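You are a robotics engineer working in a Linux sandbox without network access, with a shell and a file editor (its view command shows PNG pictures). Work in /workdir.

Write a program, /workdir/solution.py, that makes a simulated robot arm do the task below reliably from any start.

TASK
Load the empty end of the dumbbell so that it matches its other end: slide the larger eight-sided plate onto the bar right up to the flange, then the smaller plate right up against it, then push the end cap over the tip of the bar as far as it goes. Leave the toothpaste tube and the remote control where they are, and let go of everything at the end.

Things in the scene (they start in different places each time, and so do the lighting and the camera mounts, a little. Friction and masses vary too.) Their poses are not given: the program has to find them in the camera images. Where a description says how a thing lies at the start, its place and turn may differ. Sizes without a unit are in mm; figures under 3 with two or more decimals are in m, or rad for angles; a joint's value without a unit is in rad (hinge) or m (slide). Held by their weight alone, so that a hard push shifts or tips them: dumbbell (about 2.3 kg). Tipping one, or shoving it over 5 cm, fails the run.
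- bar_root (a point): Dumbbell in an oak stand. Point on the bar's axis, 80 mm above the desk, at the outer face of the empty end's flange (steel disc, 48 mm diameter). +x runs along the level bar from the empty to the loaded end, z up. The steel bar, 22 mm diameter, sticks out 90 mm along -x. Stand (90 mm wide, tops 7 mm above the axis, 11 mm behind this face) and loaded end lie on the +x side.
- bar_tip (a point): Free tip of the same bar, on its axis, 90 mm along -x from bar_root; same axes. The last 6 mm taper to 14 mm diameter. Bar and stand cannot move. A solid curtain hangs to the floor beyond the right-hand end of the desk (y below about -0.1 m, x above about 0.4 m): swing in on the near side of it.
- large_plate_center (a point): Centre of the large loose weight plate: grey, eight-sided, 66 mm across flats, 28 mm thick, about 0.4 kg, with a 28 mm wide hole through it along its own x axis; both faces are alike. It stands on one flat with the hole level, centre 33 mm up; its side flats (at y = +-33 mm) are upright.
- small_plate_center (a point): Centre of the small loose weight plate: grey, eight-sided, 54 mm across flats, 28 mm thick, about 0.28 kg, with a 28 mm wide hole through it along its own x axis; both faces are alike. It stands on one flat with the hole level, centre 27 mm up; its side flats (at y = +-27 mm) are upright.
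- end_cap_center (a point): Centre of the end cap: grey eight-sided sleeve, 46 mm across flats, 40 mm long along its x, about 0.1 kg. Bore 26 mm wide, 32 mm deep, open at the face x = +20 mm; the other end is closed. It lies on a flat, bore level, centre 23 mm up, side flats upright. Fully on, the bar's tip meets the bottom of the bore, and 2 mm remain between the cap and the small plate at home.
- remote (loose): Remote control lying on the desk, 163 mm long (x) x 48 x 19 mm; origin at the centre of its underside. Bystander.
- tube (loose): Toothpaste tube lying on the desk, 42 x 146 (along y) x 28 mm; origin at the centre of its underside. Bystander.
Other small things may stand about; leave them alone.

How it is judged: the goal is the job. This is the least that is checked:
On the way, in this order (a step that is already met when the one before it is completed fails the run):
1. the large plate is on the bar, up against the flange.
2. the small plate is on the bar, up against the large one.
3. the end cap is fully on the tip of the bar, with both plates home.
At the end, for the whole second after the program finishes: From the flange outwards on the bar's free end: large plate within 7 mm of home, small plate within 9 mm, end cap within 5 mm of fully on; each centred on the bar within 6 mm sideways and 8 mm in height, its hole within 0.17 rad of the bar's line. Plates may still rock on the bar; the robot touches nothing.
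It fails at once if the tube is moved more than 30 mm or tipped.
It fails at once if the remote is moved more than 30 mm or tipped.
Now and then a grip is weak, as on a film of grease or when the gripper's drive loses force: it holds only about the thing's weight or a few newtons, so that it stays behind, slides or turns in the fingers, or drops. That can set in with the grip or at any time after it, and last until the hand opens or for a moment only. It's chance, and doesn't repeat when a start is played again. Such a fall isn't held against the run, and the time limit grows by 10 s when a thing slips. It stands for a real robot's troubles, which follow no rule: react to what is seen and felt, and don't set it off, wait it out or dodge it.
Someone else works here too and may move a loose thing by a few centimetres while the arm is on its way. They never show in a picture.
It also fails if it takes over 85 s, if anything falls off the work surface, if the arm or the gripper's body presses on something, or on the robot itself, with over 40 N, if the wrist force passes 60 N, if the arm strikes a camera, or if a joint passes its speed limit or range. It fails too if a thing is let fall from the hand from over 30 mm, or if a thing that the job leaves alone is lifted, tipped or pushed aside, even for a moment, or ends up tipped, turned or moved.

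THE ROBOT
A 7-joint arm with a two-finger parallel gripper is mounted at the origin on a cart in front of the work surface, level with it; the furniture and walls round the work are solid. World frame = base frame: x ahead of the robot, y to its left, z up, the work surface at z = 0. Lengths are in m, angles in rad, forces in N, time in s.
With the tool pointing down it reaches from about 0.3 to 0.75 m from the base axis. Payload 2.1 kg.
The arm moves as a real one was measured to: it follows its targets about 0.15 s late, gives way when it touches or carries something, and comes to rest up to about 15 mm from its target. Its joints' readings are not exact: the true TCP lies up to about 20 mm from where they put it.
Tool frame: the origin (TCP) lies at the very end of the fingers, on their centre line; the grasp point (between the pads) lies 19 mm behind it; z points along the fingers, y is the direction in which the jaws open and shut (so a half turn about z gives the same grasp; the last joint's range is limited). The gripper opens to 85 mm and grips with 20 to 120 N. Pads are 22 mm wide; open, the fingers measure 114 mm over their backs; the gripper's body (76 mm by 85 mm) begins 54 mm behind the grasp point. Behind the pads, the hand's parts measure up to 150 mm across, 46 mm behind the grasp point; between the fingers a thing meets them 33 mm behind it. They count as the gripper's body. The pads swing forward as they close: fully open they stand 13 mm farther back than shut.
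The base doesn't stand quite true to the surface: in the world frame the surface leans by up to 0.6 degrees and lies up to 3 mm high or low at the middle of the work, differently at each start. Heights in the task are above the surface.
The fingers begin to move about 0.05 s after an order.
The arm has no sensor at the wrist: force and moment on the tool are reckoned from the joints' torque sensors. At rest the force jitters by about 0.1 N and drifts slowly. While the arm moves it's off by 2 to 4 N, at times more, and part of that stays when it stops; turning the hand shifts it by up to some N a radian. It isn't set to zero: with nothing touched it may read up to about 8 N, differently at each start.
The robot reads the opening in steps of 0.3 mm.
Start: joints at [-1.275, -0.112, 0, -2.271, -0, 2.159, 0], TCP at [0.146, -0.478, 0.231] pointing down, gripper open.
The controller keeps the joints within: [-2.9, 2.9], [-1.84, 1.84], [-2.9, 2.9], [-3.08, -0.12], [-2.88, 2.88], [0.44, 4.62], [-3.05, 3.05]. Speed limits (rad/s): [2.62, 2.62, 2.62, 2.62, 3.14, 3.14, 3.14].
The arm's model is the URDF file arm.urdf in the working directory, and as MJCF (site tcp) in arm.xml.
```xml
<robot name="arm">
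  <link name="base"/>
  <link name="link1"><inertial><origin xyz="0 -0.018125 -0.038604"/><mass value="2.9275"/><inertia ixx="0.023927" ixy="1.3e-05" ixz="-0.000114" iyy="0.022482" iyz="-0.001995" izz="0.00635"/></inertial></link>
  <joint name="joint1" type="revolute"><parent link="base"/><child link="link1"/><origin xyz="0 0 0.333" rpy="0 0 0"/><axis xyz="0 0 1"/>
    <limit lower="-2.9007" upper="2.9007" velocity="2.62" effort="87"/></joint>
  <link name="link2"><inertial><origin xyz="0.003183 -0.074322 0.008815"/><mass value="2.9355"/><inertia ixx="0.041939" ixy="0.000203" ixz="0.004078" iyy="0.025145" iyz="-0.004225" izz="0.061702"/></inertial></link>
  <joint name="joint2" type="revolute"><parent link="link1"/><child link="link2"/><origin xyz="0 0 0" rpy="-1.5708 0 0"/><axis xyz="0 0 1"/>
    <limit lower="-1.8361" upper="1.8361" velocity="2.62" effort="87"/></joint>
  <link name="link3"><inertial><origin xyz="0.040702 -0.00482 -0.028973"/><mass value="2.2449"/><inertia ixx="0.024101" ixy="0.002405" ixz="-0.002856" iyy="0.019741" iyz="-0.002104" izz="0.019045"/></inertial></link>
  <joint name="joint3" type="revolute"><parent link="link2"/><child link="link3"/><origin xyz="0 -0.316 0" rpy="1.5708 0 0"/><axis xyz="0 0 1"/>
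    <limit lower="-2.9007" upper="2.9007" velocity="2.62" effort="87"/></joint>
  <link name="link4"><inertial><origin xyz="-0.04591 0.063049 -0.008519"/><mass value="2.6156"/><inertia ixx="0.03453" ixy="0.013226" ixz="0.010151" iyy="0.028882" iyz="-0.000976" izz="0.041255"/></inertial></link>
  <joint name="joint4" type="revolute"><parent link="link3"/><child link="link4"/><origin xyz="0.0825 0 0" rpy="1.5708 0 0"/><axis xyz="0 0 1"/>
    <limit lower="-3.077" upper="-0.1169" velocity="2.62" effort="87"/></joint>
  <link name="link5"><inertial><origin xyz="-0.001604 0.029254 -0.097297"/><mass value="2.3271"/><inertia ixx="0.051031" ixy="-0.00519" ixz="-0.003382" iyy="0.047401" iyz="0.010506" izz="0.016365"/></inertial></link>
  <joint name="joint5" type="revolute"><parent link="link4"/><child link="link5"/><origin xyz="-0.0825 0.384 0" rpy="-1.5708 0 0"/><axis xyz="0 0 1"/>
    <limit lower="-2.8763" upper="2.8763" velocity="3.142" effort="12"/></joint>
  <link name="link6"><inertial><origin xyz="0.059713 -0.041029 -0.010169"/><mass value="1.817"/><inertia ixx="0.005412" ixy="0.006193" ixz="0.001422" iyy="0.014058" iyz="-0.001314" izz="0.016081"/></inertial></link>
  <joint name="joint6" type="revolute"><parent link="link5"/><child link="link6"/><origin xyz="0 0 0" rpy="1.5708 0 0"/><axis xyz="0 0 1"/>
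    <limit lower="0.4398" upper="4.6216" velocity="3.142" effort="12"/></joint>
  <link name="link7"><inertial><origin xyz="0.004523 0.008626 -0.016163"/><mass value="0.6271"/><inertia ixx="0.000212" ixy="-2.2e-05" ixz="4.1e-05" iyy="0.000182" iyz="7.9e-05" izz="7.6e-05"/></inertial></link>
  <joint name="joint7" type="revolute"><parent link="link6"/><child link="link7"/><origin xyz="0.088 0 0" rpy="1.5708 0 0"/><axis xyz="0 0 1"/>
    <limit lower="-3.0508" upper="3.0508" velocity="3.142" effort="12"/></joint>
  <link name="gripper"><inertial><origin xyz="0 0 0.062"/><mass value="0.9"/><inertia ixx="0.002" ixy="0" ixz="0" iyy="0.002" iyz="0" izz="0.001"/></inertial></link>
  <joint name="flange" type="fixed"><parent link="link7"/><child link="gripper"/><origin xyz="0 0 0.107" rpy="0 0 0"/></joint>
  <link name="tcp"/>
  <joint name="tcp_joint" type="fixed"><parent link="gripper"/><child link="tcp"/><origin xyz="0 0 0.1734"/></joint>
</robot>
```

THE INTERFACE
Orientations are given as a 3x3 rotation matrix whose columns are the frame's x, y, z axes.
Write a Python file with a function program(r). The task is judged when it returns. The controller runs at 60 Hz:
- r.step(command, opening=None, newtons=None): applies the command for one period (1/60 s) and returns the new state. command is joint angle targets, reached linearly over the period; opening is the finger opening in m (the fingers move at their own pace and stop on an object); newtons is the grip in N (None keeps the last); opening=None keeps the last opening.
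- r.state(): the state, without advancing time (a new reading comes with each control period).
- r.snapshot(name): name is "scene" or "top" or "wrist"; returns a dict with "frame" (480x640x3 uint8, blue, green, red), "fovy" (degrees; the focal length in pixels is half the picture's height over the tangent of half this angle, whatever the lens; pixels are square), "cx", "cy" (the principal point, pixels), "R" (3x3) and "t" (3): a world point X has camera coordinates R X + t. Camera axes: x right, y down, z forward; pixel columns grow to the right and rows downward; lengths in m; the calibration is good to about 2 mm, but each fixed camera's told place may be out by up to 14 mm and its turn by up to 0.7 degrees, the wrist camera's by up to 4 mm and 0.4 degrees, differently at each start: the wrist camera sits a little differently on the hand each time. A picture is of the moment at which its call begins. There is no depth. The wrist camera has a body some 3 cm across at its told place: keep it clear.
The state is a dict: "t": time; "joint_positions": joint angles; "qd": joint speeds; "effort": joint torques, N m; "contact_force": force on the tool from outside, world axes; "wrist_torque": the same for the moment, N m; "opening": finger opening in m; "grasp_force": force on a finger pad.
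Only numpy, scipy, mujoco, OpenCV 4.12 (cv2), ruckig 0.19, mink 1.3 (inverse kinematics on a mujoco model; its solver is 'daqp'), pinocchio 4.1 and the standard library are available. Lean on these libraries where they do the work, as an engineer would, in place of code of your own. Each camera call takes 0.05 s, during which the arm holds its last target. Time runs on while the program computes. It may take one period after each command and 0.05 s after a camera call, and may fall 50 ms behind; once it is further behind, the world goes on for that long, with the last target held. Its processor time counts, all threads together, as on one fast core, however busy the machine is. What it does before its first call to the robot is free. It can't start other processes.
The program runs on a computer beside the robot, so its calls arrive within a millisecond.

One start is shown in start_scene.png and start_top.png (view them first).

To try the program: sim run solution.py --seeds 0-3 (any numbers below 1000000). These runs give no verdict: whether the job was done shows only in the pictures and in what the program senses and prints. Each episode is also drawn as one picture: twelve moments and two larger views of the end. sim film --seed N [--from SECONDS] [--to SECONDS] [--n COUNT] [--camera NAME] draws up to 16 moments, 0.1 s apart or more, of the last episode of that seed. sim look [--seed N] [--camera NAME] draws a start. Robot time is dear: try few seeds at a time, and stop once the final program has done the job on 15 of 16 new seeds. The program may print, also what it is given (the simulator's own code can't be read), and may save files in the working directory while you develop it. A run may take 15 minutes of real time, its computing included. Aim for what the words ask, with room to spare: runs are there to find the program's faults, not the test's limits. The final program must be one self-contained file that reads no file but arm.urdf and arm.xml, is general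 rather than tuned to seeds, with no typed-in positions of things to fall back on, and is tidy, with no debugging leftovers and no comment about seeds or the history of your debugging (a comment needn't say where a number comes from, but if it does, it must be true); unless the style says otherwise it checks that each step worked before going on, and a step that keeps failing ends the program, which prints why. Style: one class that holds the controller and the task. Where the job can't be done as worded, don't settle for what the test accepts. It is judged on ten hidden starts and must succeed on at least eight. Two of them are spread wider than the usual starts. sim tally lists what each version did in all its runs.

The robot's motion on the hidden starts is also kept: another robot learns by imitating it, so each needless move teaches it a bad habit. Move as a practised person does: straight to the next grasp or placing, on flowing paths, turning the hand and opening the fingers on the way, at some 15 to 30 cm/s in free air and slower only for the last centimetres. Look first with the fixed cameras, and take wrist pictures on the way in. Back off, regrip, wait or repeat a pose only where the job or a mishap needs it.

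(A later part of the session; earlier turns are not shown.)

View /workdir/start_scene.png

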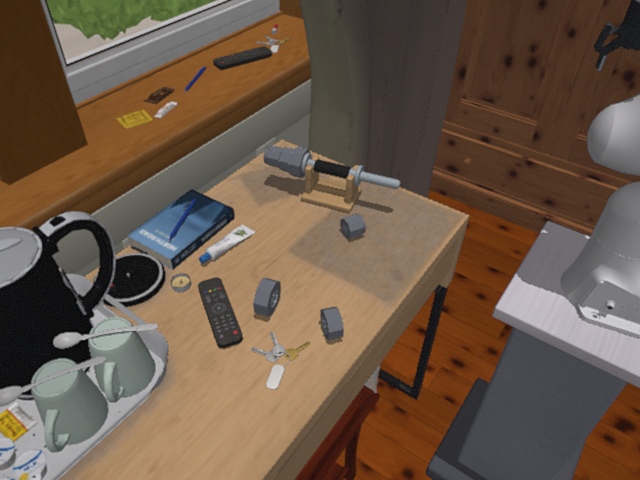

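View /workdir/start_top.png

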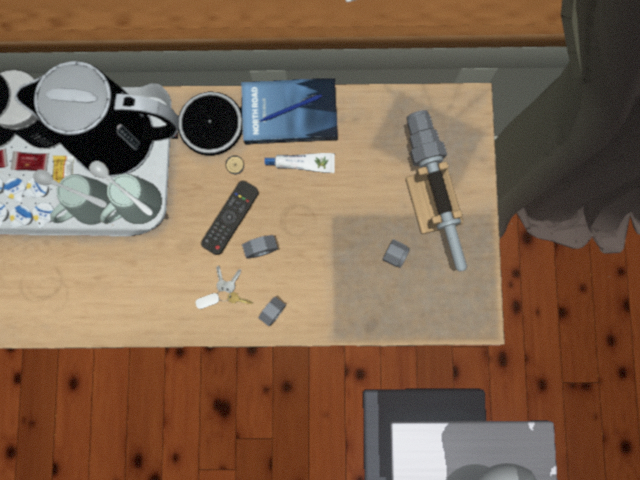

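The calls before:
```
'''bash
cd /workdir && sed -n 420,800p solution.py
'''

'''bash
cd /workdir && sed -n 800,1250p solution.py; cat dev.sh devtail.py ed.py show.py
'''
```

```text
        steel = (x > 0) & (x < 0.1) & (y < 0.010) | (x > 0.235) & (x < 0.325) & (y < 0.022)
        wood = (x > -0.02) & (x < 0.085) & (y < 0.026) & ((y > 0.014) | (x < -0.003))
        handle = (x > 0.125) & (x < 0.195) & (y < 0.009)
        score = (cv2.matchTemplate(grey, np.float32(steel / steel.sum() - wood / wood.sum()), cv2.TM_CCORR)
                 + cv2.matchTemplate(dark, np.float32(handle / handle.sum()), cv2.TM_CCORR)) / 3
        _, top, _, (col, row) = cv2.minMaxLoc(score)
        if top > best[0]:
            centre = pose(np.r_[grid[row + half, col + half], BAR_HEIGHT], turn("z", yaw))
            best = (top, centre @ pose([-middle, 0, 0]))
    if best[1] is None:
        return None
    return fit(view, lambda T: bar_edges(view, BAR, T), best[1], spread(0.01, 0.01, 1e-4, 1e-4, 1e-4, 0.05), (4, 3)).T


def grey_spots(view):
    """Pixels of an overhead view at the middle of grey patches, in reach and as thick as a part."""
    brightness = view.image.sum(2)
    grey = (view.warmth < 0.07) & (view.warmth > -0.15) & (brightness > 60) & (brightness < 600)
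    grey = cv2.morphologyEx(grey.astype(np.uint8), cv2.MORPH_CLOSE, np.ones((2, 2)))
    depth = cv2.GaussianBlur(cv2.distanceTransform(grey, cv2.DIST_L2, 5), (0, 0), 1.5)
    depth *= np.linalg.inv(view.T)[2, 3] / view.f
    peaks = (depth == cv2.dilate(depth, np.ones((15, 15)))) & (depth > 0.008) & (depth < 0.036)
    spots = []
    for pixel in np.argwhere(peaks)[:, ::-1]:
        if (0.25 < np.hypot(*unproject(view, pixel, 0.03)[:2]) < 0.85
                and all(np.linalg.norm(pixel - other) > 8 for other in spots)):
            spots.append(pixel)
    return spots


def fingertip_edges(view, T):
    """Edges of the fully open pads that stand out against the background, in the tool frame."""
    edges = []
    for side in (1, -1):
        y, z = side * 0.0427, -0.0155
        for a, b in (((-0.0104, y + side * 0.002, z), (-0.0104, y + side * 0.005, z)),
                     ((-0.005, y, z), (0.005, y, z)), ((0.010, y, z - 0.006), (0.010, y, z - 0.011))):
            points = apply(T, np.linspace(a, b, 6))
            pixels = project(view, points)
            normal = (pixels[-1] - pixels[0])[::-1] * [1, -1]
            inner = project(view, apply(T, np.array([0, y + side * 0.004, z - 0.012])))
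            normal *= np.sign(normal @ (pixels[0] - inner)) / np.linalg.norm(normal)
            edges.append((points, np.tile(normal, (6, 1)), False))
    return edges


def hide_fingers(view, opening):
    """Mark what the fingers cover in a view whose working frame is the tool's."""
    y, tip = opening / 2, -0.0155 * (opening / 0.085) ** 2
    for side in (1, -1):
        pad = box((-0.012, 0.012), (side * (y - 0.001), side * (y + 0.011)), (tip + 0.001, tip - 0.04))
        links = box((-0.017, 0.03), (side * (y - 0.004), side * 0.09), (tip - 0.043, -0.08))
        paint(view.hidden, project(view, np.vstack([pad, links])))


def hand_outline(opening):
    """Points on the outside of the fingers, the gripper's body, the camera and the wrist, in the tool frame."""
    y, tip = opening / 2, -0.013 * (opening / 0.085) ** 2
    profiles = ([(0.011, y, tip), (0.011, y + 0.008, tip), (0.013, y + 0.015, tip - 0.025),
                 (0.012, y + 0.033, -0.065), (0.012, y + 0.033, -0.09)],
                [(0.02, y + 0.012, -0.052), (0.02, 0.005, -0.06)],
                [(0.038, 0.0, -0.073), (0.025, 0.04, -0.073), (0.03, 0.04, -0.11), (0.038, 0.0, -0.11)])
    half = np.vstack([np.linspace(a, b, 3) for profile in profiles for a, b in itertools.pairwise(profile)])
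    half = np.unique(half, axis=0)
    return np.vstack([half * mirror for mirror in box((-1, 0, 1), (-1, 1), (1,))]
                     + [box((-0.085, -0.055), (-0.03, 0.005), (-0.125, -0.16)),
                        box((-0.05, 0.05), (-0.05, 0.05), (-0.18, -0.3))])


def part_outline(part):
    ends = (-part.length / 2, part.length / 2)
    return np.vstack([circle(x, share * part.width, 8) for x in ends for share in (0.25, 0.54)])


class Mishap(Exception):
    """A step did not work, but the part can be tried again."""


class DumbbellLoader:
    """The arm's controller and the task."""

    def __init__(self, robot):
        cv2.setNumThreads(1)
        self.model = mujoco.MjModel.from_xml_path("arm.xml")
        self.model.jnt_range[:] = np.c_[JOINT_LOW, JOINT_HIGH]
        self.data = mujoco.MjData(self.model)
        self.ik = mink.Configuration(self.model)
        self.ik_limits = [mink.ConfigurationLimit(self.model),
                          mink.VelocityLimit(self.model, {f"joint{i + 1}": v for i, v in enumerate(JOINT_SPEED)})]
        self.tcp_task = mink.FrameTask("tcp", "site", position_cost=1.0, orientation_cost=[0.05, 0.3, 0.3])
        self.elbow_task = mink.PostureTask(self.model, cost=[0, 0, 0.1, 0, 0, 0, 0])
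        self.elbow_task.set_target(np.zeros(7))
        self.parts = [make_part("large plate", 0.066, 0.028, 3.9, BAR_LENGTH - 0.014, 0.0),
                      make_part("small plate", 0.054, 0.028, 2.7, BAR_LENGTH - 0.042, -0.0015),
                      make_part("end cap", 0.046, 0.040, 1.0, 0.012, 0.0, CAP)]
        self.bar = SimpleNamespace(T=None, covariance=None, seen_from=None)
        self.desk = 0.0             # height of the desk as the arm's readings have it
        self.offset = None          # from places in the overhead view to the same in the readings
        self.overhead = None        # that view, and how far each of its pixels is from any clutter
        self.camera = None          # tool frame to wrist camera frame

        self.robot = robot
        self.state = robot.state()
        q = self.state["joint_positions"]
        self.ik.update(q)
        self.goal = hand_vector(self.tcp(), -q[6])
        self.strokes = []
        self.clock, self.last_step = 0.0, self.state["t"]
        self.history = deque([(-DT, q), (0.0, q)], maxlen=12)
        self.velocity, self.acceleration = np.zeros(7), np.zeros(7)
        self.trim = np.zeros(7)     # integral of the tracking error
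        self.yielding = False       # in contact: leave the arm soft
        self.payload = 0.0
        self.force = np.array(self.state["contact_force"])
        self.opening = 0.085
        self.carried, self.watch_grip = None, False
        self.last_look = -np.inf

    # ------------------------------------------------------------ controller

    def tcp(self):
        self.data.qpos[:] = self.state["joint_positions"]
        mujoco.mj_kinematics(self.model, self.data)
        return pose(self.data.site_xpos[0], self.data.site_xmat[0].reshape(3, 3))

    def solve_ik(self, arm, hand, iterations, duration):
        """Move the arm's model towards the hand pose, as far as its joints can go in `duration`."""
        self.tcp_task.set_target(mink.SE3.from_matrix(hand_matrix(hand)))
        dt = duration / iterations
        for _ in range(iterations):
            arm.integrate_inplace(mink.solve_ik(arm, [self.tcp_task, self.elbow_task], dt, "daqp",
                                                damping=1e-6, limits=self.ik_limits), dt)

    def step(self, lead=0.0):
        """Follow the planned strokes for one period, aiming `lead` seconds further ahead."""
        elapsed = np.clip(self.state["t"] - self.last_step, DT, 4 * DT)
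        self.last_step = self.state["t"]
        times, past = zip(*self.history)
        moments = self.clock + elapsed - DELAY - DT * np.array([1.5, 0.5])
        due = np.array([np.interp(moments, times, joint) for joint in np.transpose(past)])
        error = due.mean(1) - self.state["joint_positions"]
        speed_error = (due[:, 1] - due[:, 0]) / DT - self.state["qd"]
        self.clock += elapsed
        self.strokes = [s for s in self.strokes if s.end > self.clock - 2.0]

        self.solve_ik(self.ik, self.planned(self.clock), 2, elapsed)
        q = self.ik.q
        velocity = (q - past[-1]) / elapsed
        acceleration = np.clip((velocity - self.velocity) / ((self.clock - times[-2]) / 2), -8, 8)
        self.acceleration += 0.8 * (acceleration - self.acceleration)
        self.velocity = velocity
        self.history.append((self.clock, q))

        if self.yielding:
            error[:], speed_error[:] = 0, 0
        self.trim = np.clip(self.trim + 2.0 * error * elapsed, -0.03, 0.03)
        command = (q + velocity * (lead - DT) + self.trim + 0.2 * error + 0.05 * speed_error
                   + self.feed_forward(q, velocity + self.acceleration * (elapsed / 2 - DT + lead), error))
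        self.state = self.robot.step(np.clip(command, JOINT_LOW - 0.04, JOINT_HIGH + 0.04), self.opening, GRIP_FORCE)
        self.force += 0.25 * (self.state["contact_force"] - self.force)
        if self.carried and self.watch_grip and self.state["opening"] < self.carried.width - 0.005:
            raise Mishap(f"the {self.carried.name} slipped out of the fingers")

    def feed_forward(self, q, velocity, error):
        """Offset of the joint targets that makes up for inertia, damping, friction and the load."""
        self.data.qpos[:] = q
        mujoco.mj_forward(self.model, self.data)
        J, at_tcp, torque = np.zeros((6, 7)), np.zeros((3, 7)), np.zeros(7)
        mujoco.mj_jacBody(self.model, self.data, J[:3], J[3:], self.model.body("gripper").id)
        mujoco.mj_jacSite(self.model, self.data, at_tcp, None, 0)
        mujoco.mj_mulM(self.model, self.data, torque, self.acceleration)
        torque += (JOINT_DAMPING + J.T @ FLANGE_DAMPING @ J) @ velocity + at_tcp[2] * self.payload
        torque += FRICTION * np.tanh((velocity + 2.5 * error) / 0.01)
        return np.linalg.solve(JOINT_STIFFNESS + J.T @ FLANGE_STIFFNESS @ J, torque)

    # ------------------------------------------------------------ motion: a sum of overlapping strokes

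    @staticmethod
    def stroke(change, start, speed=TRAVEL_SPEED, duration=None, initial_rate=0.0):
        """A jerk-limited straight change of the hand's pose."""
        sizes = np.array([np.linalg.norm(change[:3]), abs(change[3]), np.linalg.norm(change[4:])]) + 1e-5
        request = ruckig.InputParameter(1)
        request.current_position, request.target_position = [0.0], [1.0]
        request.current_velocity = [initial_rate]
        request.max_velocity = [max(min([speed, 2.1, 0.8] / sizes), initial_rate)]
        request.max_acceleration = [max(min([0.8, 5.0, 2.0] / sizes), initial_rate ** 2)]
        request.max_jerk = [max(min([4.0, 30.0, 12.0] / sizes), 2 * initial_rate ** 3)]
        request.minimum_duration = duration
        profile = ruckig.Trajectory(1)
        ruckig.Ruckig(1).calculate(request, profile)
        return SimpleNamespace(change=change, start=start, end=start + profile.duration, profile=profile)

    @staticmethod
    def outstanding(strokes, t):
        """What the strokes have still to cover at time t."""
        return sum((s.change * (1 - s.profile.at_time(max(t - s.start, 0.0))[0][0])
                    for s in strokes if s.end > t), np.zeros(6))

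    def planned(self, t):
        return self.goal - self.outstanding(self.strokes, t)

    def time_left(self):
        return max((s.end for s in self.strokes), default=self.clock - 2.0) - self.clock

    def add(self, strokes):
        self.strokes += strokes
        self.goal = self.goal + sum(s.change for s in strokes)

    def move(self, goal, speed=TRAVEL_SPEED, overlap=0.35):
        """Go on to `goal`, starting `overlap` seconds before the present motion ends."""
        self.add([self.stroke(goal - self.goal, self.clock + max(self.time_left() - overlap, 0), speed)])

    def route(self, origin, corners, goal, start):
        """Strokes from `origin` round the corners to `goal`, turning the hand evenly on the way."""
        legs = np.diff([origin[:3], *corners, goal[:3]], axis=0)
        turning = self.stroke(np.r_[0, 0, 0, goal[3:] - origin[3:]], start)
        speed = TRAVEL_SPEED
        while True:
            strokes = []
            for leg in legs:
                stroke = self.stroke(np.r_[leg, 0, 0, 0], 0.0, speed)
                begin = strokes[-1].end - min(0.45, stroke.end / 2, strokes[-1].profile.duration / 2) if strokes else start
                stroke.start, stroke.end = begin, begin + stroke.end
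                strokes.append(stroke)
            if strokes[-1].end >= turning.end + 0.1 or speed < 0.06:
                return strokes + [self.stroke(turning.change, start, duration=max(strokes[-1].end - start - 0.25, 0.1))]
            speed *= 0.85

    def steer(self, goal):
        """Bend the present motion so that it ends at `goal`."""
        change = goal - self.goal
        if np.linalg.norm(change * [1, 1, 1, 0.1, 0.1, 0.1]) > 0.0003:
            self.add([self.stroke(change, self.clock, duration=0.3)])

    def brake(self):
        """Give up the present motion and come to rest."""
        here = self.planned(self.clock)
        velocity = (here - self.planned(self.clock - DT)) / DT
        reach = np.clip(np.linalg.norm(velocity * [1, 1, 1, 0.12, 0.3, 0.3]) * 0.6, 0.03, 0.18)
        self.goal, self.strokes = here, []
        self.add([self.stroke(velocity * reach, self.clock, initial_rate=1 / reach)])

    def give_way(self):
        """Stop pressing: take the place where the hand is as the place where it should be."""
        self.goal, self.strokes = hand_vector(self.tcp(), self.goal[3]), []
        self.solve_ik(self.ik, self.goal, 4, 1.0)
        self.history.extend([(self.clock - DT, self.ik.q), (self.clock, self.ik.q)])
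        while len(self.history) > 2:
            self.history.popleft()
        self.velocity, self.acceleration = np.zeros(7), np.zeros(7)

    def finish(self, early=0.0):
        """Run until `early` seconds before the hand arrives."""
        while self.time_left() + DELAY > early:
            self.step()

    def wait_until(self, condition, timeout):
        end = self.clock + timeout
        while not condition() and self.clock < end:
            self.step()
        return condition()

    # ------------------------------------------------------------ seeing

    def survey(self):
        """Find the dumbbell and the parts with the fixed cameras, and the wrist camera on the hand."""
        top, scene, wrist = (make_view(self.robot.snapshot(name)) for name in ("top", "scene", "wrist"))
        self.state = self.robot.state()
        wrist = reframed(wrist, self.tcp())
        wrist.warmth = (wrist.image[..., 2] - wrist.image[..., 0]) / 400
        pads = fit(wrist, lambda T: fingertip_edges(wrist, T), np.eye(4),
                   spread(0.004, 0.004, 0.004, 0.003, 0.003, 0.003), (20, 8, 4, 3))
        self.camera = wrist.T @ pads.T if pads.support > 0.5 else wrist.T

        self.bar.T = find_dumbbell(top)
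        if self.bar.T is None:
            raise RuntimeError("the dumbbell is not to be seen")
        spots = grey_spots(top)
        matches = [[match_spot(top, part, "standing", spot, 0.0, 0.012) for part in self.parts] for spot in spots]
        chosen = max(itertools.permutations(matches, 3), default=[[(0.0, None)] * 3] * 3,
                     key=lambda spots: sum(spot[i][0] for i, spot in enumerate(spots)))
        for i, part in enumerate(self.parts):
            score, part.T = chosen[i][i]
            if score < 1.2:
                raise RuntimeError(f"the {part.name} is not to be seen")
        cap = self.parts[-1]
        for view in (top, scene):
            T = search(view, CAP_EITHER_WAY, [cap.T], 0.045 if view is scene else 0.004)[1]
            seen = fit_outline(view, CAP_EITHER_WAY, T, spread(0.01, 0.01, 1e-4, 1e-4, 1e-4, 0.05), (3, 2))
            if seen.support > 0.7:
                self.weigh_cap_direction(cap, seam_evidence(view, seen.T))

        bare = ((top.warmth > 0.075) & (top.warmth < 0.36)).astype(np.uint8)
        for part in self.parts:
            paint(bare, project(top, apply(part.T, np.vstack(part.shape) * 1.25)))
        room = cv2.distanceTransform(cv2.medianBlur(bare, 5), cv2.DIST_L2, 5) * np.linalg.inv(top.T)[2, 3] / top.f
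        self.overhead = SimpleNamespace(view=top, room=room)

    @staticmethod
    def weigh_cap_direction(cap, evidence):
        cap.evidence = min(cap.evidence, 0.15) + evidence
        if cap.evidence < 0:
            cap.T, cap.evidence = cap.T @ HALF_TURN, -cap.evidence

    def look_due(self, interval=0.25):
        return self.clock - self.last_look >= interval

    def look(self):
        """Take a wrist picture without breaking the motion. Returns it in the world and tool frames."""
        self.step(lead=1.5 * DT)
        hand = self.tcp()
        in_tool = make_view(self.robot.snapshot("wrist"), self.camera)
        self.state, self.last_look = self.robot.state(), self.clock
        paint(in_tool.hidden, project(in_tool, box((-0.0195, 0.04), (-0.09, 0.09), (-0.083,))))
        view = reframed(in_tool, np.eye(4))
        hide_fingers(view, self.state["opening"])
        if self.carried:
            view = hide(view, self.carried.shape, self.carried.held)
        view.T, view.hand = self.camera @ np.linalg.inv(hand), hand
        return view, in_tool

    def in_frame(self, point):
        """Whether the wrist camera has the point in front of the fingers."""
        x, y, z = apply(self.camera @ np.linalg.inv(self.tcp()), point)
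        return abs(x) < 0.68 * z and -0.5 * z < y < 0.35 * z

    def observe_part(self, view, part):
        """Measure a part that is not in the hand. Returns whether it was seen."""
        if part.place == "bar":
            return self.observe_on_bar(view, part)
        shape, height = resting_shape(part, part.place), resting_height(part, part.place)
        view = self.hide_all_but(view, part)

        def measure(T):
            seen = fit_outline(view, shape, T, spread(0.02, 0.02, 0.008, 0.008, 0.008, 0.2))
            level = abs(seen.T[2, 3] - height - self.desk) < (0.028 if self.offset is None else 0.016)
            return seen.T if level and seen.seen >= 30 and seen.support > 0.68 else None

        T = measure(part.T) if part.measured else None
        if T is None:
            score, T = search(view, shape, resting_poses(part.T[:3, 3], part.place), 0.07)
            if part.place == "standing" and T[:3, 0] @ part.T[:3, 0] < 0:
                T = T @ HALF_TURN
            T = measure(T) if score > 0.45 else None
        if T is None:
            return False
        self.note_offset(T[:3, 3] - part.T[:3, 3])
        self.desk += 0.5 * (T[2, 3] - height - self.desk)
        yaw = heading(part.T) + wrap(heading(T) - heading(part.T), np.pi if part.place == "standing" else np.pi / 4)
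        part.T, part.measured = resting_pose(T[:3, 3], yaw, part.place), True
        if part.is_cap and part.place == "standing":
            self.weigh_cap_direction(part, seam_evidence(view, T))
        return True

    def note_offset(self, offset):
        """The first thing measured from the wrist tells how far off the fixed camera has them all."""
        if self.offset is None:
            self.offset, self.desk = offset, offset[2]
            for thing in (self.bar, *self.parts):
                thing.T = pose(thing.T[:3, 3] + offset, thing.T[:3, :3])

    def hide_all_but(self, view, part):
        """A copy of the view without the dumbbell and the other parts, once their places can be trusted."""
        if self.offset is None:
            return view
        view = hide(view, [np.vstack([circle(x0, r, 12), circle(x1, r, 12)]) for x0, x1, r in DUMBBELL], self.bar.T)
        for other in self.parts:
            if other is not part:
                view = hide(view, other.shape, other.T)
        return view

    def loaded(self):
        return [part for part in self.parts if part.place == "bar"]

    def observe_bar(self, view):
        """Update the bar's pose from a wrist picture. Returns whether it was seen."""
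        bar, seen = self.bar, None
        for part in self.loaded():
            view = hide(view, part.shape, part.T, 1.1)

        def measure(T, prior):
```

```text
        def measure(T, prior):
            return fit(view, lambda T: bar_edges(view, BAR, T), T, prior, (14, 6, 3, 3))

        if bar.seen_from is not None:
            drift = 0.001 + 0.03 * np.linalg.norm(view.hand[:3, 3] - bar.seen_from[:3, 3])
            seen = measure(bar.T, bar.covariance + spread(drift, drift, drift, 0.001, 0.001, 0.004))
        if (seen is None or seen.support < 0.6) and in_sight(view, bar.T[:3, 3]):
            score, T = search(view, BAR_END, [bar.T], 0.045)
            if score > 0.45:
                seen = measure(T, spread(0.01, 0.01, 0.012, 0.008, 0.008, 0.04))
        if seen is None or seen.seen < 12 or seen.support < 0.6:
            return False
        if seen.covariance[:3, :3].trace() > 0.006 ** 2:
            return False
        T = pose(seen.T[:3, 3], turn("zy", heading(seen.T), -np.arcsin(seen.T[2, 0])))
        self.note_offset(T[:3, 3] - bar.T[:3, 3])
        for part in self.loaded():
            part.T = T @ np.linalg.inv(bar.T) @ part.T
        bar.T, bar.covariance, bar.seen_from = T, seen.covariance, view.hand
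        return True

    def observe_on_bar(self, view, part):
        """Measure where the part hangs on the bar, against the rest of the dumbbell in the same picture."""
        on_bar = np.linalg.inv(self.bar.T)
        rest = BAR + [apply(on_bar @ other.T, other.shape[0]) for other in self.loaded() if other is not part]
        alone, expected = reframed(self.hide_all_but(view, part), self.bar.T), on_bar @ part.T
        hanging = turn("x", np.arctan2(expected[2, 1], expected[1, 1]))
        best = None
        for along in sorted(np.arange(part.home, -0.016, -0.005), key=lambda x: abs(x - expected[0, 3])):
            seen = fit_outline(alone, part.shape, pose([along, 0, -0.0025], hanging),
                               spread(0.005, 0.002, 0.001, 0.2, 0.04, 0.04), (10, 5, 3))
            if seen.seen >= 15 and seen.covariance[0, 0] < 0.0015 ** 2 and seen.support > (best.support if best else 0.6):
                best = seen
                if seen.support > 0.75:
                    break
        if best is None:
            return False
        others = hide(reframed(view, self.bar.T), part.shape, best.T)
        frame = fit(others, lambda T: bar_edges(others, rest, T), np.eye(4),
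                    spread(0.002, 0.002, 0.001, 0.01, 0.005, 0.01), (8, 4, 3))
        part.T = self.bar.T @ (np.linalg.inv(frame.T) if frame.support > 0.5 else np.eye(4)) @ best.T
        return True

    def observe_held(self, view, part):
        """Measure how the part sits in the fingers. Returns whether it was seen."""
        def features(T):
            points, normals = outline(view, part.shape, T, 100)
            at_pads = np.abs(normals[:, 0]) > 0.93
            below = (normals[:, 1] < -0.2) & ~at_pads
            edges = [(points[below], normals[below], False), (points[at_pads], normals[at_pads], True)]
            return edges if part.is_cap else edges + [(*rim(view, T), True)]

        prior = spread(0.004, 0.001, 0.004, 0.03, 0.08, 0.02)
        best = fit(view, features, part.held, prior, (10, 5, 3))
        square = squared(part.held, yaw=False)
        for drop, pitch in ((0, 0), (0.008, 0), (0.016, 0), (0.003, 0.3), (0.003, -0.3)):
            if best.support < 0.6:
                T = pose(square[:3, 3] + [0, 0, drop], turn("y", pitch) @ square[:3, :3])
                best = max(best, fit(view, features, T, prior, (14, 6, 3)), key=lambda seen: seen.support)
        if best.support < 0.5:
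            return False
        part.held = best.T
        part.gripped = (part.gripped + [best.T])[:2]
        return True

    def check_grip(self, part):
        """Raise a mishap if the grip has gone slack or the part has shifted in it."""
        if self.state["grasp_force"] < 0.3 * GRIP_FORCE:
            raise Mishap(f"the grip on the {part.name} has gone slack")
        for reference, shift, tilt in zip(part.gripped, (0.009, 0.004), (0.25, 0.12)):
            change = np.linalg.inv(reference) @ part.held
            if np.linalg.norm(change[:3, 3]) > shift or abs(change[0, 2]) > tilt:
                raise Mishap(f"the {part.name} is sliding in the fingers")

    # ------------------------------------------------------------ planning

    @staticmethod
    def grasp_options(part, lean=(0.0, 0.0, 0.0), either_end=False):
        """Hand poses that grip a standing part by its side flats, a leading face towards the camera."""
        leaning = part.T @ pose([0, 0, 0], turn("zxy", *lean))
        options = []
        for T in (leaning, leaning @ HALF_TURN) if either_end or not part.is_cap else (leaning,):
            hand = hand_vector(T @ np.linalg.inv(part.grip), 0.0)
            for twist in hand[3] + np.array([-2 * np.pi, 0, 2 * np.pi]):
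                if abs(twist) <= (np.pi + 0.05 if part.is_cap else WRIST_REACH + 0.08):
                    options.append(np.r_[hand[:3], twist, hand[4:]])
        return options

    @staticmethod
    def jaw_opening(part, hand):
        across = apply(np.linalg.inv(hand_matrix(hand)) @ part.T, part.shape[0])[:, 1]
        return min(np.ptp(across) + FINGER_ROOM, 0.085)

    def grasp_room(self, part, hand):
        """Least room that the hand has on its last approach, and it and the part on the way out again."""
        T = hand_matrix(hand)
        points = np.vstack([apply(T, hand_outline(self.jaw_opening(part, hand))), apply(part.T, part_outline(part))])
        rooms = self.clearances(points - np.arange(0, 0.09, 0.015)[:, None, None] * T[:3, 2], part)
        return min(rooms[:, 1:].min(), rooms[:, 0, :-len(part_outline(part))].min())

    def choose_grasp(self, part):
        """The most upright grasp that has room, or else the one with most room. None if there is none."""
        if part.place == "bar":
            loading = self.loading_near(self.goal[3])
            return self.hand_at_bar(part.grip, self.along_bar(part.T), loading, 0.0025)
        if part.place == "lying":
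            frames = [turn("zxy", heading(part.T) + yaw, np.pi, -PICK_TILT) for yaw in np.arange(8) * np.pi / 4]
            options = [hand_vector(pose(part.T[:3, 3] + 0.006 * UP + GRIP_DEPTH * R[:, 2], R), 0.0) for R in frames]
            return self.choose_steep(part, [hand for hand in options if self.grasp_room(part, hand) > 0])
        best = (-0.003, None)
        for lean in LEANS:
            options = self.grasp_options(part, lean, either_end=lean[2] != 0)
            room = self.grasp_room(part, options[0])
            if room > best[0]:
                if lean[2]:
                    hand = self.choose_steep(part, options)
                else:
                    stages = [[hand[3:5] for hand in options]] + self.stages_after(part)
                    hand = options[self.least_turning(self.goal[3], stages)]
                if hand is not None:
                    best = (room, hand)
            if best[0] > 0.007:
                break
        return best[1]

    def loading_near(self, twist):
        """(twist, roll) of the hand at the bar. Leaning it round the bar keeps the last joint in range."""
        side = 1 if twist > 0 else -1
        ends = apply(self.bar.T, box((-0.06, BAR_LENGTH), (0,), (0,)))
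        askew = np.arcsin(self.carried.held[1, 0]) if self.carried else 0.0
        twists = heading(self.bar.T) + side * np.pi - askew - azimuth(ends.T)
        twist_per_lean = 3.3 - 3.15 * np.hypot(*ends[:, :2].T)
        return twists[0], side * max(0.0, *(np.abs(twists) - WRIST_REACH) / twist_per_lean)

    def loading_options(self):
        """The hand can be turned to the bar either way round, but leans only a little towards the curtain."""
        options = [self.loading_near(1), self.loading_near(-1)]
        return [o for o in options if -0.12 < o[1] < 0.3] or [min(options, key=lambda o: abs(o[1]))]

    @staticmethod
    def least_turning(twist, stages):
        """Index of the first stage's (twist, roll) that turns the hand least over all stages."""
        def cost(choice):
            twists, rolls = np.transpose([stage[i] for stage, i in zip(stages, choice)])
            return np.abs(np.diff(np.r_[twist, twists])).sum() + 4 * np.abs(rolls).sum()
        return min(itertools.product(*(range(len(stage)) for stage in stages)), key=cost)[0]

    def later_parts(self, part):
        return list(itertools.dropwhile(lambda other: other is not part, self.parts))[1:]

    def stages_after(self, part):
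        """The choices of (twist, roll) for loading this part, then for fetching and loading the others."""
        stages = [self.loading_options()]
        for other in self.later_parts(part):
            stages += [[hand[3:5] for hand in self.grasp_options(other)], self.loading_options()]
        return stages

    def before(self, grasp):
        """Where the last straight approach to a grasp begins."""
        return backed_off(grasp, np.clip(self.desk + HOVER - grasp[2], 0.075, 0.13))

    def hand_at_bar(self, held, along, loading, lower=0.0):
        """Hand pose that has a held part's centre on the bar's line, `along` from the tip."""
        twist, roll = loading
        return hand_vector(self.bar.T @ pose([along, 0, -lower], turn("x", -roll)) @ np.linalg.inv(squared(held)), twist)

    def along_bar(self, T):
        return (T[:3, 3] - self.bar.T[:3, 3]) @ self.bar.T[:3, 0]

    def clearances(self, points, part):
        """Room between each point and each piece of the dumbbell or part other than `part` (first axis)."""
        x, y, z = np.moveaxis(apply(np.linalg.inv(self.bar.T), points), -1, 0)
        radius = np.hypot(y, z)
        rooms = [distance(np.maximum(x0 - x, x - x1), radius - r) for x0, x1, r in DUMBBELL]
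        rooms += [distance(np.maximum(x0 - x, x - x1), distance(np.abs(y) - half_width, z - top))
                  for x0, x1, half_width, top in STAND]
        for other in self.parts:
            if other is not part:
                x, y, z = np.moveaxis(apply(np.linalg.inv(other.T), points), -1, 0)
                rooms.append(distance(np.abs(x) - other.length / 2, np.hypot(y, z) - 0.54 * other.width))
        return np.array(rooms)

    def bare_desk(self, points):
        """How far the desk is bare round the places under the points."""
        places = (points if self.offset is None else points - self.offset) * [1, 1, 0] + 0.01 * UP
        return sample(self.overhead.room, project(self.overhead.view, places)[None])[0]

    def plan_carry(self, part, goal):
        """The shortest low way from here to `goal` that keeps the carried part clear of everything."""
        fingers = hand_outline(part.width)
        body = np.vstack([apply(part.held, part_outline(part)), fingers[fingers[:, 2] > -0.08]])

        def room(hands):
            return self.clearances(np.array([apply(hand_matrix(hand), body) for hand in hands]), part).min((1, 2))

        start = self.goal
        beside = goal[:3] + 0.09 * self.bar.T[:3, 1] * np.sign((start[:3] - goal[:3]) @ self.bar.T[:3, 1])
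        ways = []
        for rise in (0.0, 0.02, 0.04, 0.06, 0.085):
            lifted = np.r_[start[:2], goal[2] + rise]
            for corners in ([], [beside + rise * UP]) + (([goal[:3] + rise * UP],) if rise else ()):
                length = np.linalg.norm(np.diff([lifted, *corners, goal[:3]], axis=0), axis=1).sum()
                ways.append((length + 2 * rise, lifted, corners))
        needed = np.minimum(0.014, np.minimum(room([start]), room([goal])) - 0.003)
        best = (-np.inf, None)
        for _, lifted, corners in sorted(ways, key=lambda way: way[0]):
            lift = self.stroke(np.r_[lifted - start[:3], 0, 0, 0], self.clock)
            strokes = [lift] + self.route(start + lift.change, corners, goal, (lift.start + lift.end) / 2 - 0.03)
            times = np.linspace(self.clock, max(s.end for s in strokes), 36)
            spare = (room([goal - self.outstanding(strokes, t) for t in times]) - needed).min()
            if spare > best[0]:
                best = (spare, strokes)
            if spare >= 0:
                break
        return best[1]

    def free_spots(self, part):
        """Places for the part's centre where it can be stood and gripped again, nearest first."""
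        steps = np.arange(-0.3, 0.301, 0.02)
        here = self.goal[:3] * [1, 1, 0]
        spots = here + box(steps, steps, (self.desk + part.width / 2,))
        reach, local = np.hypot(*spots[:, :2].T), apply(np.linalg.inv(self.bar.T), spots)
        free = ((self.bare_desk(spots) > 0.055) & (reach > 0.37) & (reach < 0.68) & (np.abs(local[:, 1]) > 0.11)
                & (self.clearances(spots, part).min(0) > 0.065))
        return sorted(spots[free], key=lambda p: np.linalg.norm(p - here))

    def choose_steep(self, part, options):
        """Of steeply leaning hand poses, the one that the arm can take and that is clearest of everything."""
        body = hand_outline(part.width + FINGER_ROOM)
        body = body[body[:, 2] < -0.05]
        ranked = []
        for hand in options:
            T = hand_matrix(hand)
            points = np.vstack([apply(T, body), apply(hand_matrix(self.before(hand)), body)])
            outward = T[:2, 2] @ hand[:2] / np.hypot(*hand[:2])  # fingers pointing outward lock the wrist
            room = self.clearances(points, part).min()
            if outward < 0.2 and room > 0 and points[:, 1].min() > -0.09:
                lowness = np.clip(self.desk + 0.1 - points[:, 2], 0, None)
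                clutter = lowness[self.bare_desk(points) < 0.01].sum()
                ranked.append((clutter - 10 * min(room, 0.02) + 0.03 * abs(hand[3] - self.goal[3]), hand))
        for _, hand in sorted(ranked, key=lambda item: item[0]):
            if self.reachable(hand):
                return hand
        return None

    def hinders(self, other, part):
        """Whether the other part stands in this one's way onto the bar, or could not be gripped afterwards."""
        passing = np.array([apply(self.bar.T @ pose([x, 0, 0]), part_outline(part))
                            for x in np.arange(-self.standoff(part), part.home, 0.01)])
        x, y, z = np.moveaxis(apply(np.linalg.inv(other.T), passing), -1, 0)
        if distance(np.abs(x) - other.length / 2, np.hypot(y, z) - 0.54 * other.width).min() < 0.002:
            return True
        now, part.T = part.T, self.bar.T @ pose([part.home, 0, -0.003])
        grasp = self.choose_grasp(other)
        cramped = grasp is None or self.grasp_room(other, grasp) < 0.004
        part.T = now
        return cramped

    def reachable(self, hand):
        """Whether the arm can go smoothly from where it is to the start of the approach, and on to the pose."""
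        arm = mink.Configuration(self.model, self.ik.q)
        for waypoint in np.linspace(self.planned(self.clock), self.goal, 4):
            self.solve_ik(arm, waypoint, 2, 1.0)
        for waypoint in np.vstack([np.linspace(self.goal, self.before(hand), 20), np.linspace(self.before(hand), hand, 4)]):
            previous = arm.q
            self.solve_ik(arm, waypoint, 2, 1.0)
            if np.abs(arm.q - previous).max() > 0.4 or np.abs(self.tcp_task.compute_error(arm)[:3]).max() > 0.01:
                return False
        return np.abs(self.tcp_task.compute_error(arm)).max() < 0.005

    # ------------------------------------------------------------ the task

    def run(self):
        self.survey()
        for part in self.parts:
            for other in self.later_parts(part):
                if part is self.parts[0] and self.hinders(other, part):
                    self.persist(self.move_aside, other)
            self.persist(self.load, part)
        self.finish()

    def persist(self, action, part):
        """Do the action with the part, starting it afresh after each mishap."""
        for attempt in range(ATTEMPTS):
            try:
                if attempt:
                    self.recover(part)
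                return action(part)
            except Mishap as mishap:
                print(f"{self.state['t']:.1f} s: {mishap}")
        self.watch_grip = False
        self.brake()
        self.finish()
        raise RuntimeError(f"gave up on the {part.name} after {ATTEMPTS} attempts")

    def load(self, part):
        on_bar = part.place == "bar"
        self.fetch(part)
        if is_askew(part):
            self.put_down(part, self.free_spots(part))
            self.fetch(part)
        if is_askew(part):
            raise Mishap(f"there is still no room to grip the {part.name} upright")
        self.slide_on(part, self.loading_near(self.goal[3]) if on_bar else self.carry(part))
        self.leave(part)

    def move_aside(self, part):
        self.fetch(part)
        self.put_down(part, self.free_spots(part))

    def head_for(self, part):
        """Choose a grasp and set off for the start of its approach."""
        grasp = self.choose_grasp(part)
        if grasp is None:
            raise RuntimeError(f"there is no room to grip the {part.name}")
        part.grasp = np.linalg.inv(part.T) @ hand_matrix(grasp)
        goal, corners = self.before(in_range(grasp)), []
        if self.goal[1] < -0.15:
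            corners = [SWING_POINT]
        elif max(abs(goal[5]), abs(self.goal[5])) > 0.3 and np.linalg.norm((goal - self.goal)[:3]) > 0.05:
            corners = [np.r_[p[:2], self.desk + HOVER + 0.02] for p in (self.goal, goal) if p[2] < self.desk + HOVER - 0.02]
        start = self.clock + max(self.time_left() - 0.4, 0)
        if self.time_left() > 0 and self.planned(self.clock)[2] > self.desk + HOVER - 0.01:
            start = self.clock
        self.add(self.route(self.goal, corners, goal, start))

    def grasp_of(self, part):
        """The chosen grasp, where the part is now thought to be."""
        return hand_vector(part.T @ part.grasp, self.goal[3])

    def fetch(self, part):
        """Go to the part, measuring it on the way in, and grip it."""
        self.approach(part)
        grasp = self.choose_grasp(part) if part.place == "bar" else self.grasp_of(part)
        roomy = part.place == "standing" and self.grasp_room(part, grasp) > 0.012
        self.move(in_range(grasp), 0.17 if roomy else 0.08, overlap=0.42)
        free, missed = self.force[2], 0
        while self.time_left() + DELAY > 0.08:
            if self.look_due() and self.time_left() > 0.4 and part.place != "bar":
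                missed = 0 if self.observe_part(self.look()[0], part) else missed + 1
                grasp = in_range(self.grasp_of(part))
                # A part that has moved can be followed only while the fingertips are well above it.
                allowed = np.clip(self.planned(self.clock + 0.3)[2] - self.desk - part.width, 0.008, 0.035)
                if missed > 1 or np.linalg.norm((grasp - self.goal)[:4] * [1, 1, 0, 0.04]) > allowed:
                    self.brake()
                    raise Mishap(f"the {part.name} has moved")
                self.steer(grasp)
            else:
                self.step()
            if self.force[2] - free > 7:
                self.give_way()
                raise Mishap(f"the fingers met something on the way to the {part.name}")
        self.grip(part)

    def approach(self, part):
        """Travel until the part is measured and the last approach is due."""
        if part.grasp is None:
            self.head_for(part)
        room, seen_at = self.grasp_room(part, self.grasp_of(part)), -np.inf
        while self.time_left() > 0.42 or self.clock - seen_at > 0.4:
            if self.time_left() < -0.45:
                part.place = "lost"
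                raise Mishap(f"the {part.name} is not where it was")
            grasp = self.grasp_of(part)
            if self.time_left() < 1.0:
                self.opening = self.jaw_opening(part, grasp)
            wanted = self.time_left() < 1.1 and self.in_frame(part.T[:3, 3])
            if not (self.look_due() and (wanted or self.bar.seen_from is None and self.in_frame(self.bar.T[:3, 3]))):
                self.step()
                continue
            view, _ = self.look()
            if self.bar.seen_from is None:
                self.observe_bar(view)
            if wanted and self.observe_part(view, part):
                seen_at = self.clock
            if part.place == "bar":
                continue
            updated = self.grasp_of(part)
            turned = abs(updated[3] - grasp[3]) > 0.4 or abs(updated[3]) > max(abs(grasp[3]), WRIST_REACH) + 0.1
            leans_needlessly = np.abs(grasp[4:]).max() > 0.05 and np.linalg.norm((updated - grasp)[:2]) > 0.012
            if turned or leans_needlessly or self.grasp_room(part, updated) < min(0.003, room - 0.003):
                self.head_for(part)
                room = self.grasp_room(part, self.grasp_of(part))
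            else:
                self.steer(self.before(in_range(updated)))

    def grip(self, part):
        self.opening = 0.0
        self.finish()
        self.yielding = True
        self.wait_until(lambda: self.state["grasp_force"] > 0.5 * GRIP_FORCE
                        and self.state["opening"] < part.width + 0.001, 0.5)
        if abs(self.state["opening"] - part.width) > 0.004 or self.state["grasp_force"] < 0.3 * GRIP_FORCE:
            raise Mishap(f"the fingers have no firm hold on the {part.name}'s flats")
        held = np.linalg.inv(self.tcp()) @ part.T
        held[1, 3] = 0.0
        if part.place != "standing":
            held = squared(held, yaw=False)
        part.held = held if held[0, 0] < 0 else held @ HALF_TURN
        on_desk = part.place != "bar"
        part.gripped, part.place, part.grasp = [part.held], "hand", None
        self.carried, self.watch_grip, self.payload = part, True, part.weight
        if on_desk and np.abs(self.goal[4:]).max() > 0.05:  # a leaning hand goes out the way it came in
            self.yielding = False
            self.move(backed_off(self.goal, 0.075 if is_steep(part) else 0.05), 0.15)
            self.finish(early=0.3)

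    def carry(self, part):
        """Bring the part in line with the bar, a little before its tip. Returns the hand's (twist, roll)."""
        stages = self.stages_after(part)
        loading = stages[0][self.least_turning(self.goal[3], stages)]
        standoff = self.standoff(part)
        self.add(self.plan_carry(part, self.hand_at_bar(part.held, -standoff, loading)))
        self.yielding, self.last_look = False, self.clock
        bar_seen, held_seen = -np.inf, self.clock
        while self.time_left() > 0.32 or self.clock - bar_seen > 0.35:
            if self.time_left() < -1.0:
                raise Mishap("the bar is not to be seen")
            near = self.time_left() < 0.9 and self.in_frame(self.bar.T[:3, 3])
            if self.look_due(0.2 if near else 0.3):
                view, in_tool = self.look()
                if self.observe_held(in_tool, part):
                    held_seen = self.clock
                elif self.clock - held_seen > 0.55:
                    raise Mishap(f"the {part.name} is not where it should be in the fingers")
                self.check_grip(part)
                if near and self.observe_bar(view):
                    bar_seen, loading = self.clock, self.loading_near(loading[0])
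                self.steer(self.hand_at_bar(part.held, -standoff, loading))
            else:
                self.step()
        return loading

    def standoff(self, part):
        """How far before the tip the part's centre comes into line; less if the bar is close to the arm."""
        return part.length / 2 + np.clip(np.hypot(*self.bar.T[:2, 3]) - 0.34, 0.02, 0.036)

    def slide_on(self, part, loading):
        """Thread the part over the tip and push it gently until it stops."""
        entry, free = -part.length / 2, None
        legs = ((entry + 0.008, 0.055, 0.0), (part.home - 0.006, 0.11, 0.0005), (part.home + 0.008, 0.035, 0.0015))
        at, stopped = self.along_bar(self.tcp() @ part.held), False
        for along, speed, lower in legs:
            if stopped or along < at:
                continue
            self.move(self.hand_at_bar(part.held, along, loading, lower), speed, overlap=0.32 if free is None else 0.22)
            end = self.clock + self.time_left() + (DELAY if along > part.home else -0.22)
            while self.clock < end and not stopped:
                meeting = entry - 0.006 < at < entry + 0.008 or at > part.home - 0.025
                if self.look_due(0.2 if at < entry else 0.35) and not meeting:
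                    view, in_tool = self.look()
cat solution.py devtail.py > dev.py; ./run.sh dev.py $1 r

import pickle,os,time,traceback
class Proxy:
    def __init__(s,r): s.r=r;s.log=[];s.pics=[];s.L=None;s.ev=[]
    def state(s): return s.r.state()
    def step(s,c,o=None,n=None):
        st=s.r.step(c,o,n);s.log.append((np.array(c),st,s.L.history[-1][1],s.L.yielding));return st
    def snapshot(s,n):
        st=s.r.state();p=s.r.snapshot(n);s.pics.append(dict(name=n,shot=p,state=st,marks=[]));return p
def program(r):
    np.set_printoptions(precision=1,suppress=True,linewidth=200)
    P=Proxy(r);K=DumbbellLoader;G=globals();fit0=G['fit'];last=[None]
    def fit1(view,features,*a,**k):
        f=fit0(view,features,*a,**k);last[0]=f
        if P.pics and len(P.pics)>3: P.pics[-1]['marks'].append((np.vstack([project(view,x[0]) for x in features(f.T)]),f.support,view.hidden))
        return f
    G['fit']=fit1
    def wrapm(name):
        f=getattr(K,name)
        def g(s,*a,**k):
            t0=time.process_time();last[0]=None
            if not name.startswith('observe'): P.ev.append(f"{s.state['t']:.2f} == {name} {a[0].name if a else ''} goal {s.goal[:3]*1000} {s.goal[3:]*57.3}")
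            out=f(s,*a,**k)
            if name.startswith('observe'):
                T=s.bar.T if name=='observe_bar' else a[1].held if name=='observe_held' else a[1].T
                e=Rotation.from_matrix(T[:3,:3]@(turn('y',np.pi) if name=='observe_held' else np.eye(3))).as_euler('ZYX')
                l=last[0];rel=''
                if name=='observe_on_bar': rel=f' SHORT {1000*(a[1].home-s.along_bar(a[1].T)):.1f}'
                if name=='observe_bar' and s.carried: rel=f" rel {(np.linalg.inv(s.bar.T)@a[0].hand@s.carried.held)[:3,3]*1000}"
                if name=='observe_part' and a[1].is_cap: rel=f" ev {a[1].evidence:.3f}"
                P.ev.append(f"{s.state['t']:.2f} #{len(P.pics)-1} {name[8:]} {out} {T[:3,3]*1000} {e*57.3} "+(f"sup {l.support:.2f}/{l.seen}" if l else '')+f" {1000*(time.process_time()-t0):.0f}ms"+rel)
            return out
        setattr(K,name,g)
    for n in list(vars(K)):
        if n.startswith('observe') or n in('leave','fetch','carry','slide_on','let_go','recover','put_down','move_aside','grip','relocate','regrip'): wrapm(n)
    L=K(P);P.L=L
    if 'inject' in G: inject(L)
    try: L.run();print('DONE',round(L.state['t'],1),[e.split('SHORT')[1] for e in P.ev if 'SHORT' in e])
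    except RuntimeError as e: print('Stopped',e)
    except Exception: print(traceback.format_exc())
    finally:
        for p in P.pics: p['marks']=[(a,b,np.packbits(c)) for a,b,c in p['marks'][-4:]]
        fn=f'data/tmp_{os.urandom(4).hex()}.pkl';blob=pickle.dumps((P.log,P.pics,P.ev))
        for i in range(0,len(blob),40000000): open(fn+f'.{i//40000000:02d}','wb').write(blob[i:i+40000000])
        print("FILE",fn)
def edit(pairs,fn='solution.py'):
    s=open(fn).read()
    for a,b in pairs:
        assert s.count(a)==1,(s.count(a),a)
        s=s.replace(a,b)
    open(fn,'w').write(s)
def between(a,b,new,fn='solution.py'):
    s=open(fn).read();i=s.index(a);j=s.index(b,i);open(fn,'w').write(s[:i]+new+s[j:])
from kin import *
import sys
log,pics,ev=pickle.load(open(f'data/r_{sys.argv[1]}.pkl','rb'))
mode=sys.argv[2]
if 'e' in mode: print('\n'.join(ev))
if 'p' in mode:
    a,b=(float(x) for x in sys.argv[3:5]) if len(sys.argv)>4 else (0,999)
    log=[l for l in log if a<=l[1]['t']<=b]
    t=np.array([l[1]['t'] for l in log]);Q=np.array([l[1]['joint_positions'] for l in log]);R=np.array([l[2] for l in log])
    Rd=np.array([np.interp(t-.09,t,R[:,j]) for j in range(7)]).T
    P=np.array([fk(q)[0] for q in Q]);Pd=np.array([fk(q)[0] for q in Rd])
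    print('late steps',[(round(t[i],2),round(x,3)) for i,x in enumerate(np.diff(t)) if x>0.07 or 0.02<x<0.06])
    plot(t,[('speed',np.linalg.norm(np.gradient(P,t,axis=0),axis=1)),('err mm',(P-Pd)*1000,-6,6),('z',P[:,2]),('q5,q7',Q[:,[4,6]]),('F',[l[1]['contact_force'] for l in log],-15,15),('open',[[l[1]['opening']*1000,l[1]['grasp_force'],l[3]*10] for l in log])],'m.png',H=200)
if 'i' in mode:
    ims=[]
    for i in eval(sys.argv[3]):
        p=pics[i];im=p['shot']['frame'].copy()
        for pts,sup,h in p['marks']:
            h=np.unpackbits(h).reshape(480,640);cv2.drawContours(im,cv2.findContours(h,cv2.RETR_LIST,cv2.CHAIN_APPROX_SIMPLE)[0],-1,(255,120,0))
            for q in pts: cv2.circle(im,tuple((np.clip(q,-999,999)*16).astype(int)),14,(0,255,0) if sup>.6 else (0,0,255),-1,cv2.LINE_AA,4)
        cv2.putText(im,f"{i} t={p['state']['t']:.2f}",(5,20),0,.6,(255,0,0),2);ims.append(im)
    while len(ims)%3: ims.append(im*0)
    cv2.imwrite('m2.png',np.vstack([np.hstack(ims[i:i+3]) for i in range(0,len(ims),3)]))
```

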